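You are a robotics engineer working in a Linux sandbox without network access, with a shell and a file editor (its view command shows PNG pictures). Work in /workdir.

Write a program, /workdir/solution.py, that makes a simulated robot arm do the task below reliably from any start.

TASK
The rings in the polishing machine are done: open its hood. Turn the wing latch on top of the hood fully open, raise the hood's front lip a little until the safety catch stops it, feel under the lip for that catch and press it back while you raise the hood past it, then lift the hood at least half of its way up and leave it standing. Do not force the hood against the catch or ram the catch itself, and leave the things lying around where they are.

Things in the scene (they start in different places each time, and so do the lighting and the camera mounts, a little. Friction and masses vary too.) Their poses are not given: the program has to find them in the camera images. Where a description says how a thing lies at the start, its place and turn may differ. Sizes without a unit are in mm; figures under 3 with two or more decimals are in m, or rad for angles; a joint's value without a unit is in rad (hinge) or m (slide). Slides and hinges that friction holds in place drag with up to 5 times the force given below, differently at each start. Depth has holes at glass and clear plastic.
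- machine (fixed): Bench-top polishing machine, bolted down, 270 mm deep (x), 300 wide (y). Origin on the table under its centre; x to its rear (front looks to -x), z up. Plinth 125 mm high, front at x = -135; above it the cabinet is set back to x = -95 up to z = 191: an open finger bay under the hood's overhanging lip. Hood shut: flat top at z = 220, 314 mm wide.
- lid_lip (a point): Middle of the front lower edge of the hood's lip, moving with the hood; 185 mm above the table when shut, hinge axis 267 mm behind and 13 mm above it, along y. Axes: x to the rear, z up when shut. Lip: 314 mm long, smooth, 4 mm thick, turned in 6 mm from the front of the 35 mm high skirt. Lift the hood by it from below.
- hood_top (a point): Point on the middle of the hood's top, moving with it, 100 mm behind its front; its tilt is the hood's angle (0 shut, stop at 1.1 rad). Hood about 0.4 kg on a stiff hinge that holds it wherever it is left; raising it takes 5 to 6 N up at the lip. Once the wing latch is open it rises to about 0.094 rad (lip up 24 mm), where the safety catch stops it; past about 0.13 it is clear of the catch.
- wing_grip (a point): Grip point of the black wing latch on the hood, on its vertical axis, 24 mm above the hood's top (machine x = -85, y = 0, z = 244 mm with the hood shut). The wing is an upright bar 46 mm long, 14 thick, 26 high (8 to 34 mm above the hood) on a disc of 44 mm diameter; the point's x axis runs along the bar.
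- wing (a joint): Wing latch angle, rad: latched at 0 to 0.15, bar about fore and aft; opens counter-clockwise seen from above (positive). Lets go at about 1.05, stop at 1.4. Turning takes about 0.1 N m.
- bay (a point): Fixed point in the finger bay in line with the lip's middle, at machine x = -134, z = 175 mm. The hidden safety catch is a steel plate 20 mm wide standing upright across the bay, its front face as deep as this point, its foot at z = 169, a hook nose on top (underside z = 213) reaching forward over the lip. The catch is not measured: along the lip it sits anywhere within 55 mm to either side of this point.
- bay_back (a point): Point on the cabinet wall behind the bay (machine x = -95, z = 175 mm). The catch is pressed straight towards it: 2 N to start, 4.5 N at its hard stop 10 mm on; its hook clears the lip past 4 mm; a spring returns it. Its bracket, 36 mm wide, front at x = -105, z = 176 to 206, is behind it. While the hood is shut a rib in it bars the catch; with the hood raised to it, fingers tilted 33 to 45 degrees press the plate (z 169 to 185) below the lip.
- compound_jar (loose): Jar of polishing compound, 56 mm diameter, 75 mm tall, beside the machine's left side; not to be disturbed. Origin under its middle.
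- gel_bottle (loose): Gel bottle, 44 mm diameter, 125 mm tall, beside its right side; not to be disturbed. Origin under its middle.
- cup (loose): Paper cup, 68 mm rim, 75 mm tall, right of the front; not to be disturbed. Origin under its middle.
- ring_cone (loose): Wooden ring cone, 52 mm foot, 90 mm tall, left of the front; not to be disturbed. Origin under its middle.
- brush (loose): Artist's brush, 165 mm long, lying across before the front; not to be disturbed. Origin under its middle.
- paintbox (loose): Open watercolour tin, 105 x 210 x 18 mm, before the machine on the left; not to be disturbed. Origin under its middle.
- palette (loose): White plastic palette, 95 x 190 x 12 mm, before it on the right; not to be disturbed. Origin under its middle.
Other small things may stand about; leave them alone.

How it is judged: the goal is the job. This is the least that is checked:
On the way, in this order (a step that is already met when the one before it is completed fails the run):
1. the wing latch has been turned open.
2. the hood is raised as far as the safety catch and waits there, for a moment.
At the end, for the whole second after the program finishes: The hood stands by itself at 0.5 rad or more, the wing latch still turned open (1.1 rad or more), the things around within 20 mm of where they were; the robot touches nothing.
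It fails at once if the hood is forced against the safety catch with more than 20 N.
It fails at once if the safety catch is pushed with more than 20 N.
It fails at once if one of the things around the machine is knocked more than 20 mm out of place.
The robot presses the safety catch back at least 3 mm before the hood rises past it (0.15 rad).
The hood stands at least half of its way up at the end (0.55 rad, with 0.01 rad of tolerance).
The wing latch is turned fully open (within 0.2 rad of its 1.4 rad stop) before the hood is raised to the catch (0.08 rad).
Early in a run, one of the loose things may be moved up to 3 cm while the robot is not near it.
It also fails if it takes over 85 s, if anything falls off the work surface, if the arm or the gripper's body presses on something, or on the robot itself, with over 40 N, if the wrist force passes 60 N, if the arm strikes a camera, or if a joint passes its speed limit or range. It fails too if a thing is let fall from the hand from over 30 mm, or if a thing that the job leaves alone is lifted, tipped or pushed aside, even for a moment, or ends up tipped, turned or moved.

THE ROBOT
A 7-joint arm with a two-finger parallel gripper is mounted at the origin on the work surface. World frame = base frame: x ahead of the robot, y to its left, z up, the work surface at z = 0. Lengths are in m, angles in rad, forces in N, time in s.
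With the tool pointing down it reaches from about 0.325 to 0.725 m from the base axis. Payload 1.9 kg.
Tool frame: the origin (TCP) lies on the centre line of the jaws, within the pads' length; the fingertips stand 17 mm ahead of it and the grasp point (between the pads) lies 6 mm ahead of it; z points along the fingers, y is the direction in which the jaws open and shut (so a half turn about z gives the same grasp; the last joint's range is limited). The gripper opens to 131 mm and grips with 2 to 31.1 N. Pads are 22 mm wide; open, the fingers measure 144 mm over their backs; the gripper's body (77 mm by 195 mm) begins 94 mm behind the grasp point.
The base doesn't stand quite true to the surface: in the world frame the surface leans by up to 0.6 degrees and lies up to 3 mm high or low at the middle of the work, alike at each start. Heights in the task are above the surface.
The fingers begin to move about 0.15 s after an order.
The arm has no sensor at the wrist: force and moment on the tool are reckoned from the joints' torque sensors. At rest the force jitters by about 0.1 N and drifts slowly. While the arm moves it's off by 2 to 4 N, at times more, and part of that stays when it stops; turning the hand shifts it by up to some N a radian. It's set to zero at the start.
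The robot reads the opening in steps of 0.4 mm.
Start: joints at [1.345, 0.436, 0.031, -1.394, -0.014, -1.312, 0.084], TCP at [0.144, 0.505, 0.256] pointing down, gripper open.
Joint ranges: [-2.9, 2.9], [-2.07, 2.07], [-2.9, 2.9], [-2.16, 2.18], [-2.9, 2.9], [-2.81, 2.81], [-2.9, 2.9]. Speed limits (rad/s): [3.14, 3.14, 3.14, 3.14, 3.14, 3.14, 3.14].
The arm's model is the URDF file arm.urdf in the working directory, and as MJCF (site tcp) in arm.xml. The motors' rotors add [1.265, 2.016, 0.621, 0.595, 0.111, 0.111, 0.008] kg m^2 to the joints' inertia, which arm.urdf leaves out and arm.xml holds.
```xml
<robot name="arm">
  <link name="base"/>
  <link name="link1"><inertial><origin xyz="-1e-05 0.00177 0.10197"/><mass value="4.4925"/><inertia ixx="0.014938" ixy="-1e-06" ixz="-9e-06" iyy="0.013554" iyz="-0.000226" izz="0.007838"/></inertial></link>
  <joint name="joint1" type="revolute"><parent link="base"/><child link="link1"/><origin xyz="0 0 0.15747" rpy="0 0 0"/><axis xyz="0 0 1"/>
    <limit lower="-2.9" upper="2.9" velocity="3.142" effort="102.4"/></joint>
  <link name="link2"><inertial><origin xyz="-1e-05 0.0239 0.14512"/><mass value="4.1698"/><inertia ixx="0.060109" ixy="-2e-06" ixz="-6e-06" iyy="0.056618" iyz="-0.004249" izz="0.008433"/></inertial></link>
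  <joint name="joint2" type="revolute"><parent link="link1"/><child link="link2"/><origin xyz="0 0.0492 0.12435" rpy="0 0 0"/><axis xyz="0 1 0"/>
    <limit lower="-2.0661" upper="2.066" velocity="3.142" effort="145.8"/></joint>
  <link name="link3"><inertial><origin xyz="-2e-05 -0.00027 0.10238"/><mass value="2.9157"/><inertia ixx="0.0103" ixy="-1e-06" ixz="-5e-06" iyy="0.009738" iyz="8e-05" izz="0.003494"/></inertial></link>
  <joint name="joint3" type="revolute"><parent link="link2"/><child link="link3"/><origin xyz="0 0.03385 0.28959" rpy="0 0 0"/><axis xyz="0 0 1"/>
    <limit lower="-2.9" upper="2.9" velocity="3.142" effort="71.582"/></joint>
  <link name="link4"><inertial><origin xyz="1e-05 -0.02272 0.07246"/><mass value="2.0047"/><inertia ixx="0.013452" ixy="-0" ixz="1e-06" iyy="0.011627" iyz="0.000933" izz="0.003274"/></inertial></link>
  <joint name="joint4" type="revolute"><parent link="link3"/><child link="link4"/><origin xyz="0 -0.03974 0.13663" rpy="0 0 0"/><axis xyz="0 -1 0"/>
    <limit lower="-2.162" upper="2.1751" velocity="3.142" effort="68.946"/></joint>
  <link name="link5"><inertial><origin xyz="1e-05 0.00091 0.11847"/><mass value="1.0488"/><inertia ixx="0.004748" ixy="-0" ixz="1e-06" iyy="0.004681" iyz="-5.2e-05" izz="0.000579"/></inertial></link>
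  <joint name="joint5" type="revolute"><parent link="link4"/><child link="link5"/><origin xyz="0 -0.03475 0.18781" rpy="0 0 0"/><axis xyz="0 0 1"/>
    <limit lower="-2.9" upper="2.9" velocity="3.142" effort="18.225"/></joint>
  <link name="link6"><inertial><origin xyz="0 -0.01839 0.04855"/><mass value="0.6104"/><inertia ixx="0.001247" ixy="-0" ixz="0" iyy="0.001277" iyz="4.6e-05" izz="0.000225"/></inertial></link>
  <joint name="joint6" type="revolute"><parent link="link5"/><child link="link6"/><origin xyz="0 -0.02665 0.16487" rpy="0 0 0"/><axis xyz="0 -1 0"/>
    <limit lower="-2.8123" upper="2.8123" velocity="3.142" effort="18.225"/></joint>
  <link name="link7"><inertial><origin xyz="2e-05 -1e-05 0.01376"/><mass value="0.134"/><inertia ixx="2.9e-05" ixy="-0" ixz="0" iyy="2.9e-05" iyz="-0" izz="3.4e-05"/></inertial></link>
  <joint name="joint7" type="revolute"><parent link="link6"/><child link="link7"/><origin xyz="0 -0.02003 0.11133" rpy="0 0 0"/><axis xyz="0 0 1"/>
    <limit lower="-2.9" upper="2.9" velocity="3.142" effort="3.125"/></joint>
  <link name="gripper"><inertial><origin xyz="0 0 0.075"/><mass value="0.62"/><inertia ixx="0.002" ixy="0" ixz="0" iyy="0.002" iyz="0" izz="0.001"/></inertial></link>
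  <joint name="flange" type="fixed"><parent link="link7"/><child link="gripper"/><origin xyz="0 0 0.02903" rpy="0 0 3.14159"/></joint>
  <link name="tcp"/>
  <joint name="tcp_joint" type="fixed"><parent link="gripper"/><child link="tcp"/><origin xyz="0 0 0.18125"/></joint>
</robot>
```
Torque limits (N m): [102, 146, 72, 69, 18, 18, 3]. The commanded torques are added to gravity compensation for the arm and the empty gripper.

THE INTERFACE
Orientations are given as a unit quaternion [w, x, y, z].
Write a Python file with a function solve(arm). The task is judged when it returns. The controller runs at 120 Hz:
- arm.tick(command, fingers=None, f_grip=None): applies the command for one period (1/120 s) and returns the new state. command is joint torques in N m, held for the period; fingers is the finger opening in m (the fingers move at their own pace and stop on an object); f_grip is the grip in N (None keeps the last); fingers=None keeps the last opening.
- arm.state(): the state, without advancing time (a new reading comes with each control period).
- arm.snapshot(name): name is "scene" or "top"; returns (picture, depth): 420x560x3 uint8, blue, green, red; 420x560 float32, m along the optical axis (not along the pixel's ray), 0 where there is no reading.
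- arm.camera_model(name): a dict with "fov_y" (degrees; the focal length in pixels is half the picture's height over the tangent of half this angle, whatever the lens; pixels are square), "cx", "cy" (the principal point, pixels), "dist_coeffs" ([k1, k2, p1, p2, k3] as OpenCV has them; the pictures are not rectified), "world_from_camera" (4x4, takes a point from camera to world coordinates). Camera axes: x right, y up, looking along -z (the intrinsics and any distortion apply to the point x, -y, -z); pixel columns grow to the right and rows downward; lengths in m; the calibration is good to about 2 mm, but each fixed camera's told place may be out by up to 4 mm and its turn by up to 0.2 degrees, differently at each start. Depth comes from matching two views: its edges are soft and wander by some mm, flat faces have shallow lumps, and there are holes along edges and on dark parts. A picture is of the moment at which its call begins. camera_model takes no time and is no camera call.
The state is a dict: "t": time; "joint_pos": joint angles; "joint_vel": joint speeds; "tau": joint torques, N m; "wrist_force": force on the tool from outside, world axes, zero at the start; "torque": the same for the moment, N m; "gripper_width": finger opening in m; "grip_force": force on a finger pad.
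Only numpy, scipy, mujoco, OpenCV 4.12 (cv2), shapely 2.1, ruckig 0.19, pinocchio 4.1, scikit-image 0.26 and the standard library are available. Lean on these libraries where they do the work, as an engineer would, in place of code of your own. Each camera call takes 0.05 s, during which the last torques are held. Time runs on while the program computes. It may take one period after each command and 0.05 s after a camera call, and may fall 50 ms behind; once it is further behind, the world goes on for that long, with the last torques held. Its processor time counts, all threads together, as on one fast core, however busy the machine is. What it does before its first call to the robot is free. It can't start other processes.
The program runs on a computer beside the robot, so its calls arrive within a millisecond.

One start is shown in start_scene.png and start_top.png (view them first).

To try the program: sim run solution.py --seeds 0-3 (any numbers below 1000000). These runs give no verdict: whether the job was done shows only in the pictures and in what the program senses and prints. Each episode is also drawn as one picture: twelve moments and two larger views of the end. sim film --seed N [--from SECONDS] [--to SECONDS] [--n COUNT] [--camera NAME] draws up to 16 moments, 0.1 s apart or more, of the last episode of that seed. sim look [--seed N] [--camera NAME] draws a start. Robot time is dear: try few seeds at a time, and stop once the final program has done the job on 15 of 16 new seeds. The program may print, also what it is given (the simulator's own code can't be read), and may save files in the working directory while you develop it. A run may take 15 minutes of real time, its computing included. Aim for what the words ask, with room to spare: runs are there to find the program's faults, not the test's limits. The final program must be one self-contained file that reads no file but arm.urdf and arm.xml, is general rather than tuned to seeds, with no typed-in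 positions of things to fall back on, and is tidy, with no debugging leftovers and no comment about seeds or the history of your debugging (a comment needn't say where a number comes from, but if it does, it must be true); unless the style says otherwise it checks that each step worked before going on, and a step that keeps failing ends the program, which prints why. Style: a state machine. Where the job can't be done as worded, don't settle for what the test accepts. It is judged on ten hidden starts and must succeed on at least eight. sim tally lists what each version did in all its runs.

```bash
cd /workdir; ls -la; cat arm.xml; sim --help; nproc
```

View /workdir/start_scene.png

View /workdir/start_top.png

```text
total 608
drwxr-xr-x  3 agent agent   4096 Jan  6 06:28 .
drwxr-xr-x 23 root  root    4096 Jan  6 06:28 ..
-rw-r--r--  1 agent agent   3476 Jan  1  1970 arm.urdf
-rw-r--r--  1 agent agent   2415 Jan  1  1970 arm.xml
drwxr-xr-x  2 agent agent   4096 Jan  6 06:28 pics
-rw-r--r--  1 agent agent 330008 Jan  1  1970 start_scene.png
-rw-r--r--  1 agent agent 267430 Jan  1  1970 start_top.png
<mujoco model="arm">
  <compiler angle="radian" eulerseq="XYZ"/>
  <worldbody>
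    <body name="link1" pos="0 0 0.15747" euler="0 0 0">
      <joint name="joint1" axis="0 0 1" range="-2.9 2.9" armature="1.27"/>
      <inertial pos="-1e-05 0.00177 0.10197" mass="4.4925" fullinertia="0.014938 0.013554 0.007838 -1e-06 -9e-06 -0.000226"/>
      <body name="link2" pos="0 0.0492 0.12435" euler="0 0 0">
        <joint name="joint2" axis="0 1 0" range="-2.0661 2.066" armature="2.02"/>
        <inertial pos="-1e-05 0.0239 0.14512" mass="4.1698" fullinertia="0.060109 0.056618 0.008433 -2e-06 -6e-06 -0.004249"/>
        <body name="link3" pos="0 0.03385 0.28959" euler="0 0 0">
          <joint name="joint3" axis="0 0 1" range="-2.9 2.9" armature="0.621"/>
          <inertial pos="-2e-05 -0.00027 0.10238" mass="2.9157" fullinertia="0.0103 0.009738 0.003494 -1e-06 -5e-06 8e-05"/>
          <body name="link4" pos="0 -0.03974 0.13663" euler="0 0 0">
            <joint name="joint4" axis="0 -1 0" range="-2.162 2.1751" armature="0.595"/>
            <inertial pos="1e-05 -0.02272 0.07246" mass="2.0047" fullinertia="0.013452 0.011627 0.003274 -0 1e-06 0.000933"/>
            <body name="link5" pos="0 -0.03475 0.18781" euler="0 0 0">
              <joint name="joint5" axis="0 0 1" range="-2.9 2.9" armature="0.111"/>
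              <inertial pos="1e-05 0.00091 0.11847" mass="1.0488" fullinertia="0.004748 0.004681 0.000579 -0 1e-06 -5.2e-05"/>
              <body name="link6" pos="0 -0.02665 0.16487" euler="0 0 0">
                <joint name="joint6" axis="0 -1 0" range="-2.8123 2.8123" armature="0.111"/>
                <inertial pos="0 -0.01839 0.04855" mass="0.6104" fullinertia="0.001247 0.001277 0.000225 -0 0 4.6e-05"/>
                <body name="link7" pos="0 -0.02003 0.11133" euler="0 0 0">
                  <joint name="joint7" axis="0 0 1" range="-2.9 2.9" armature="0.00833"/>
                  <inertial pos="2e-05 -1e-05 0.01376" mass="0.134" fullinertia="2.9e-05 2.9e-05 3.4e-05 -0 0 -0"/>
                  <body name="gripper" pos="0 0 0.02903" euler="0 0 3.14159">
                    <inertial pos="0 0 0.075" mass="0.62" diaginertia="0.002 0.002 0.001"/>
                    <site name="tcp" pos="0 0 0.18125"/>
                  </body>
                </body>
              </body>
            </body>
          </body>
        </body>
      </body>
    </body>
  </worldbody>
</mujoco>usage: sim [-h] {run,look,film,tally} ...

positional arguments:
  {run,look,film,tally}

options:
  -h, --help            show this help message and exit
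4
```

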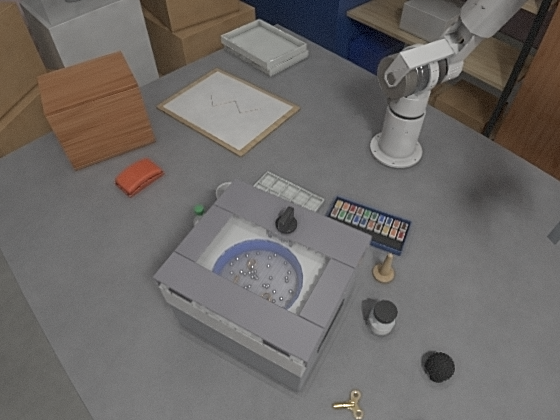

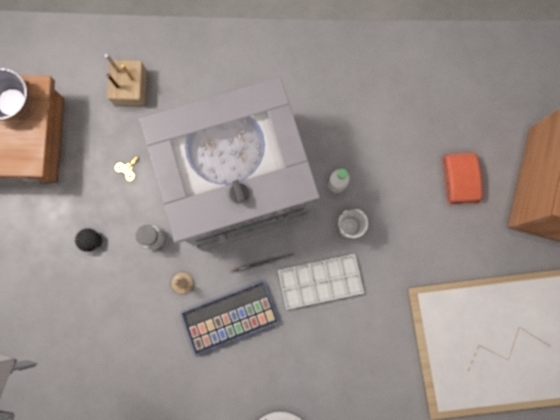

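```bash
cd /workdir; sim run --help; sim look --help; sim film --help; mkdir -p dev; cat > dev/grab.py <<'E'
import numpy as np, pickle, time
def solve(arm):
    d={}
    print(arm.state())
    for n in ("scene","top"):
        d[n]=[arm.snapshot(n) for _ in range(3)]; d[n+"_m"]=arm.camera_model(n)
    print(d["top_m"],d["scene_m"])
    print(arm.state())
    pickle.dump(d,open("/workdir/dev/g_%d.pkl"%int(time.time()*1000),"wb"))
E
sim run dev/grab.py --seeds 0-5; ls dev pics
```

```text
usage: sim run [-h] [--seeds SEEDS] [--film] program

positional arguments:
  program

options:
  -h, --help     show this help message and exit
  --seeds SEEDS
  --film
usage: sim look [-h] [--seed SEED] [--camera CAMERA]

options:
  -h, --help       show this help message and exit
  --seed SEED
  --camera CAMERA
usage: sim film [-h] [--seed SEED] [--from START] [--to STOP] [--n N]
                [--camera CAMERA]

options:
  -h, --help       show this help message and exit
  --seed SEED
  --from START
  --to STOP
  --n N
  --camera CAMERA
seed 0: ran (1.6 s)
  peaks (forces smoothed over 0.04 s; joint_speed as a share of its limit): {'wrist_N': 0.81, 'joint_speed': 0.03}
  printed:
    {'t': 0.0, 'joint_pos': array([ 1.34462564,  0.4448694 ,  0.0325159 , -1.40016215, -0.01193604,
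           -1.31229599,  0.08370131]), 'joint_vel': array([-7.35852151e-04, -3.05076363e-04, -6.06724998e-04, -2.30406799e-05,
            3.45717603e-04,  1.12508294e-03,  1.09844529e-04]), 'tau': array([ 1.00303509e-01, -2.45118085e+01, -1.41705339e+00,  9.00111795e+00,
           -6.15466077e-01, -3.62326377e-02,  2.06304139e-02]), 'wrist_force': array([0., 0., 0.]), 'torque': array([-0.00168512, -0.00109   , -0.00253469]), 'grip_force': 0.0, 'gripper_width': 0.131376}
    {'fov_y': 42.67870886086337, 'cx': 277.69321845682197, 'cy': 211.12316609319043, 'dist_coeffs': array([0.06611214, 0.        , 0.        , 0.        , 0.        ]), 'world_from_camera': array([[-0.00590633,  0.98654722, -0.1633698 ,  0.34585431],
           [-0.99997425, -0.00516118,  0.0049852 ,  0.01436811],
           [ 0.00407495,  0.16339504,  0.98655231,  1.28620691],
           [ 0.        ,  0.        ,  0.        ,  1.        ]])} {'fov_y': 54.86943592281497, 'cx': 278.4891269873246, 'cy': 214.00744860694616, 'dist_coeffs': array([-0.10651192,  0.        ,  0.        ,  0.        ,  0.        ]), 'world_from_camera': array([[-0.79767979, -0.48726808,  0.35535443,  0.84278852],
           [ 0.60308025, -0.64554824,  0.4685741 ,  0.45045095],
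           [ 0.00107723,  0.58807933,  0.80880254,  0.88706206],
           [ 0.        ,  0.        ,  0.        ,  1.        ]])}
    {'t': 0.3, 'joint_pos': array([ 1.34463576,  0.44489753,  0.03253145, -1.40019118, -0.01191411,
           -1.31229483,  0.08369602]), 'joint_vel': array([ 1.20652604e-04,  1.67928115e-04, -1.70990148e-04, -1.13642232e-04,
           -4.27484151e-05, -3.10247420e-04,  2.44393340e-04]), 'tau': array([  0.0346181 , -24.25955379,  -1.39747497,   9.1862554 ,
            -0.61903809,   0.16755185,   0.03200876]), 'wrist_force': array([-0.35331129, -0.64558878,  0.0085212 ]), 'torque': array([-0.11174424,  0.05495039,  0.03363837]), 'grip_force': 0.0, 'gripper_width': 0.131376}
seed 1: ran (1.6 s)
  peaks (forces smoothed over 0.04 s; joint_speed as a share of its limit): {'wrist_N': 0.81, 'joint_speed': 0.03}
  printed:
    {'t': 0.0, 'joint_pos': array([ 1.34462725,  0.44487087,  0.03251365, -1.40016375, -0.01193558,
           -1.31229173,  0.08369813]), 'joint_vel': array([-6.28966345e-04, -3.36246861e-05,  7.87807933e-04,  6.09290505e-04,
            4.37469099e-04,  5.70262164e-04,  3.19253305e-04]), 'tau': array([ 1.03301254e-01, -2.44895025e+01, -1.40633005e+00,  9.02767083e+00,
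           -5.95596113e-01, -2.76655442e-02,  2.02811608e-02]), 'wrist_force': array([0., 0., 0.]), 'torque': array([ 0.00250125, -0.00572275,  0.00169313]), 'grip_force': 0.0, 'gripper_width': 0.131376}
    {'fov_y': 42.67870886086337, 'cx': 277.69321845682197, 'cy': 211.12316609319043, 'dist_coeffs': array([0.06611214, 0.        , 0.        , 0.        , 0.        ]), 'world_from_camera': array([[-1.99757953e-02,  9.84935284e-01, -1.71765696e-01,
             3.30711789e-01],
           [-9.99800171e-01, -1.98102730e-02,  2.67787323e-03,
             2.42340138e-02],
           [-7.65193496e-04,  1.71784865e-01,  9.85134191e-01,
             1.30875978e+00],
           [ 0.00000000e+00,  0.00000000e+00,  0.00000000e+00,
             1.00000000e+00]])} {'fov_y': 54.86943592281497, 'cx': 278.4891269873246, 'cy': 214.00744860694616, 'dist_coeffs': array([-0.10651192,  0.        ,  0.        ,  0.        ,  0.        ]), 'world_from_camera': array([[-7.71265541e-01, -5.15066950e-01,  3.73972594e-01,
             8.44894114e-01],
           [ 6.36513282e-01, -6.23597183e-01,  4.53847326e-01,
             4.28375101e-01],
           [-5.53501782e-04,  5.88075327e-01,  8.08805974e-01,
             8.50659850e-01],
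           [ 0.00000000e+00,  0.00000000e+00,  0.00000000e+00,
             1.00000000e+00]])}
    {'t': 0.3, 'joint_pos': array([ 1.34463656,  0.44489644,  0.03253247, -1.40018828, -0.0119145 ,
           -1.31229319,  0.08369912]), 'joint_vel': array([ 0.00015184,  0.00036255,  0.00019446, -0.00046877, -0.00042325,
           -0.0002285 , -0.00023388]), 'tau': array([ 8.64301965e-02, -2.44054267e+01, -1.41266185e+00,  8.84883596e+00,
           -5.32806340e-01, -8.46570174e-02,  1.96129187e-02]), 'wrist_force': array([-0.0190926 ,  0.32276799, -0.09638849]), 'torque': array([0.00693968, 0.00127334, 0.01143198]), 'grip_force': 0.0, 'gripper_width': 0.131376}
seed 2: ran (1.6 s)
  peaks (forces smoothed over 0.04 s; joint_speed as a share of its limit): {'wrist_N': 0.81, 'joint_speed': 0.03}
  printed:
    {'t': 0.0, 'joint_pos': array([ 1.34462941,  0.44487093,  0.03251469, -1.4001623 , -0.01193733,
           -1.31229044,  0.0836992 ]), 'joint_vel': array([ 4.50726519e-04,  2.58009435e-04,  4.36658289e-04, -5.55915075e-04,
            3.47237563e-04,  1.97305501e-04,  9.33098395e-05]), 'tau': array([ 9.99010994e-02, -2.45099769e+01, -1.43966824e+00,  9.00087464e+00,
           -6.09355091e-01, -3.47187565e-02, -3.49712710e-03]), 'wrist_force': array([0., 0., 0.]), 'torque': array([ 0.00062993,  0.0032864 , -0.00178989]), 'grip_force': 0.0, 'gripper_width': 0.131376}
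    {'fov_y': 42.67870886086337, 'cx': 277.69321845682197, 'cy': 211.12316609319043, 'dist_coeffs': array([0.06611214, 0.        , 0.        , 0.        , 0.        ]), 'world_from_camera': array([[ 0.01462161,  0.9859425 , -0.16644395,  0.3403729 ],
           [-0.99944261,  0.0194074 ,  0.02716298,  0.04215237],
           [ 0.03001138,  0.165954  ,  0.98567671,  1.31184346],
           [ 0.        ,  0.        ,  0.        ,  1.        ]])} {'fov_y': 54.86943592281497, 'cx': 278.4891269873246, 'cy': 214.00744860694616, 'dist_coeffs': array([-0.10651192,  0.        ,  0.        ,  0.        ,  0.        ]), 'world_from_camera': array([[-0.7888917 , -0.49902811,  0.35863747,  0.86279716],
           [ 0.61416936, -0.62018478,  0.48802339,  0.45497032],
           [-0.02111589,  0.60526175,  0.7957464 ,  0.87490185],
           [ 0.        ,  0.        ,  0.        ,  1.        ]])}
    {'t': 0.3, 'joint_pos': array([ 1.34463819,  0.44489531,  0.03253401, -1.40018971, -0.01191528,
           -1.31229236,  0.08369479]), 'joint_vel': array([ 0.0004774 ,  0.00058252,  0.00049887, -0.00037004, -0.00018571,
           -0.0013441 ,  0.00079627]), 'tau': array([  0.22357849, -24.45106186,  -1.2805021 ,   9.19514705,
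            -0.62830599,   0.03074214,  -0.05929973]), 'wrist_force': array([-0.09672008, -0.689807  , -0.49194116]), 'torque': array([ 0.03719299,  0.03296257, -0.05197991]), 'grip_force': 0.0, 'gripper_width': 0.131376}
seed 3: ran (1.6 s)
  peaks (forces smoothed over 0.04 s; joint_speed as a share of its limit): {'wrist_N': 0.81, 'joint_speed': 0.03}
  printed:
    {'t': 0.0, 'joint_pos': array([ 1.34462785,  0.44487064,  0.03251308, -1.40016249, -0.01193342,
           -1.31229258,  0.08369971]), 'joint_vel': array([ 6.91886710e-05,  4.02268104e-04, -1.45622849e-04, -3.85730457e-04,
           -6.88587498e-06, -4.29298794e-04, -2.00967200e-06]), 'tau': array([ 1.22547574e-01, -2.45004514e+01, -1.42802248e+00,  8.98050356e+00,
           -6.09935008e-01, -2.17717540e-02,  2.49365329e-02]), 'wrist_force': array([0., 0., 0.]), 'torque': array([-0.00166469, -0.00231422, -0.00353885]), 'grip_force': 0.0, 'gripper_width': 0.131376}
    {'fov_y': 42.67870886086337, 'cx': 277.69321845682197, 'cy': 211.12316609319043, 'dist_coeffs': array([0.06611214, 0.        , 0.        , 0.        , 0.        ]), 'world_from_camera': array([[ 0.02319277,  0.99026648, -0.13723843,  0.35362861],
           [-0.99971306,  0.02215017, -0.00911949,  0.02523256],
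           [-0.00599087,  0.13741056,  0.99049606,  1.31327646],
           [ 0.        ,  0.        ,  0.        ,  1.        ]])} {'fov_y': 54.86943592281497, 'cx': 278.4891269873246, 'cy': 214.00744860694616, 'dist_coeffs': array([-0.10651192,  0.        ,  0.        ,  0.        ,  0.        ]), 'world_from_camera': array([[-0.78497097, -0.50282679,  0.36191961,  0.86136466],
           [ 0.61944763, -0.62734117,  0.47194034,  0.43908035],
           [-0.01025718,  0.59464971,  0.80391947,  0.87605897],
           [ 0.        ,  0.        ,  0.        ,  1.        ]])}
    {'t': 0.3, 'joint_pos': array([ 1.34463894,  0.44489556,  0.03252985, -1.40019031, -0.01191433,
           -1.3122956 ,  0.08369632]), 'joint_vel': array([ 3.20019293e-04, -7.14245573e-04, -3.68117736e-04, -4.05401397e-04,
            2.44990484e-04, -8.43532255e-05,  5.62284341e-04]), 'tau': array([-1.24651302e-01, -2.42832106e+01, -1.55631683e+00,  8.93980902e+00,
           -6.53401570e-01, -1.49769603e-02,  7.59830989e-03]), 'wrist_force': array([-0.49934844, -0.11178961, -0.03026744]), 'torque': array([-0.0118485 ,  0.03091925,  0.01270037]), 'grip_force': 0.0, 'gripper_width': 0.131376}
seed 4: ran (1.6 s)
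  peaks (forces smoothed over 0.04 s; joint_speed as a share of its limit): {'wrist_N': 0.81, 'joint_speed': 0.03}
  printed:
    {'t': 0.0, 'joint_pos': array([ 1.34462762,  0.44487094,  0.03251423, -1.4001612 , -0.01193525,
           -1.31229269,  0.08369622]), 'joint_vel': array([-2.16250982e-04, -3.26945742e-04, -3.36942680e-04,  1.49345163e-04,
            2.73449876e-04, -1.30977083e-04, -3.90482895e-06]), 'tau': array([ 1.07906020e-01, -2.45280293e+01, -1.43617385e+00,  9.00496531e+00,
           -6.20082316e-01, -5.35326984e-03, -8.90076964e-03]), 'wrist_force': array([0., 0., 0.]), 'torque': array([ 0.00657312, -0.00472109,  0.00705878]), 'grip_force': 0.0, 'gripper_width': 0.131376}
    {'fov_y': 42.67870886086337, 'cx': 277.69321845682197, 'cy': 211.12316609319043, 'dist_coeffs': array([0.06611214, 0.        , 0.        , 0.        , 0.        ]), 'world_from_camera': array([[ 0.01324477,  0.98472249, -0.17362657,  0.33133688],
           [-0.99984923,  0.0110928 , -0.01335883,  0.01143063],
           [-0.01122874,  0.17377732,  0.98472095,  1.31305325],
           [ 0.        ,  0.        ,  0.        ,  1.        ]])} {'fov_y': 54.86943592281497, 'cx': 278.4891269873246, 'cy': 214.00744860694616, 'dist_coeffs': array([-0.10651192,  0.        ,  0.        ,  0.        ,  0.        ]), 'world_from_camera': array([[-0.76492246, -0.51528032,  0.38649687,  0.85915995],
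           [ 0.64404857, -0.6027639 ,  0.47103833,  0.46476494],
           [-0.00975042,  0.60923056,  0.7929332 ,  0.87392144],
           [ 0.        ,  0.        ,  0.        ,  1.        ]])}
    {'t': 0.3, 'joint_pos': array([ 1.34463919,  0.44489666,  0.03253254, -1.40018967, -0.01191762,
           -1.31229434,  0.08369935]), 'joint_vel': array([-1.27999903e-04,  1.65433134e-06,  2.61313711e-04,  1.26232653e-04,
           -1.95034670e-04, -4.67019987e-04, -2.15083217e-04]), 'tau': array([  0.48430505, -24.07044581,  -1.03645915,   8.82576134,
            -0.31351913,   0.04994263,   0.03146642]), 'wrist_force': array([ 0.66529993, -0.39266318,  0.48895653]), 'torque': array([-0.07863814, -0.11262455,  0.03246426]), 'grip_force': 0.0, 'gripper_width': 0.131376}
seed 5: ran (1.6 s)
  peaks (forces smoothed over 0.04 s; joint_speed as a share of its limit): {'wrist_N': 0.81, 'joint_speed': 0.03}
  printed:
    {'t': 0.0, 'joint_pos': array([ 1.34462797,  0.44486924,  0.03251381, -1.40016494, -0.01193494,
           -1.31229471,  0.08369573]), 'joint_vel': array([-3.63430453e-04, -6.50281700e-04,  2.20893774e-04, -3.44350858e-05,
            3.15300896e-04, -9.06437182e-04, -4.27691183e-04]), 'tau': array([  0.11720983, -24.53344707,  -1.41572998,   8.97023621,
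            -0.6241075 ,  -0.04025843,   0.02973318]), 'wrist_force': array([0., 0., 0.]), 'torque': array([-0.0005555 ,  0.00148691,  0.00238353]), 'grip_force': 0.0, 'gripper_width': 0.131376}
    {'fov_y': 42.67870886086337, 'cx': 277.69321845682197, 'cy': 211.12316609319043, 'dist_coeffs': array([0.06611214, 0.        , 0.        , 0.        , 0.        ]), 'world_from_camera': array([[-0.0148313 ,  0.98722655, -0.15863091,  0.3396687 ],
           [-0.99971364, -0.01166118,  0.02089647,  0.03671138],
           [ 0.01877973,  0.15889541,  0.9871168 ,  1.30012482],
           [ 0.        ,  0.        ,  0.        ,  1.        ]])} {'fov_y': 54.86943592281497, 'cx': 278.4891269873246, 'cy': 214.00744860694616, 'dist_coeffs': array([-0.10651192,  0.        ,  0.        ,  0.        ,  0.        ]), 'world_from_camera': array([[-0.81572319, -0.46151208,  0.34871518,  0.84823039],
           [ 0.57836307, -0.6607254 ,  0.47847476,  0.43695348],
           [ 0.0095831 ,  0.59198694,  0.80589058,  0.87382299],
           [ 0.        ,  0.        ,  0.        ,  1.        ]])}
    {'t': 0.3, 'joint_pos': array([ 1.34463846,  0.44489733,  0.03253021, -1.40019067, -0.01191613,
           -1.31229271,  0.08369817]), 'joint_vel': array([ 3.68895250e-04, -2.07493931e-05, -2.11676576e-04, -6.79260762e-04,
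           -6.76891948e-04,  2.23745504e-04, -2.24473476e-04]), 'tau': array([ -0.04509245, -24.39057101,  -1.44491448,   9.2471393 ,
            -0.63265657,   0.26800449,   0.11685738]), 'wrist_force': array([-0.27846637, -0.63137686,  0.0786073 ]), 'torque': array([-0.20216044,  0.10749281,  0.10110504]), 'grip_force': 0.0, 'gripper_width': 0.131376}
6 run
dev:
g_1799216916734.pkl
g_1799216917156.pkl
g_1799216917157.pkl
g_1799216917487.pkl
g_1799216922403.pkl
g_1799216923207.pkl
grab.py

pics:
```

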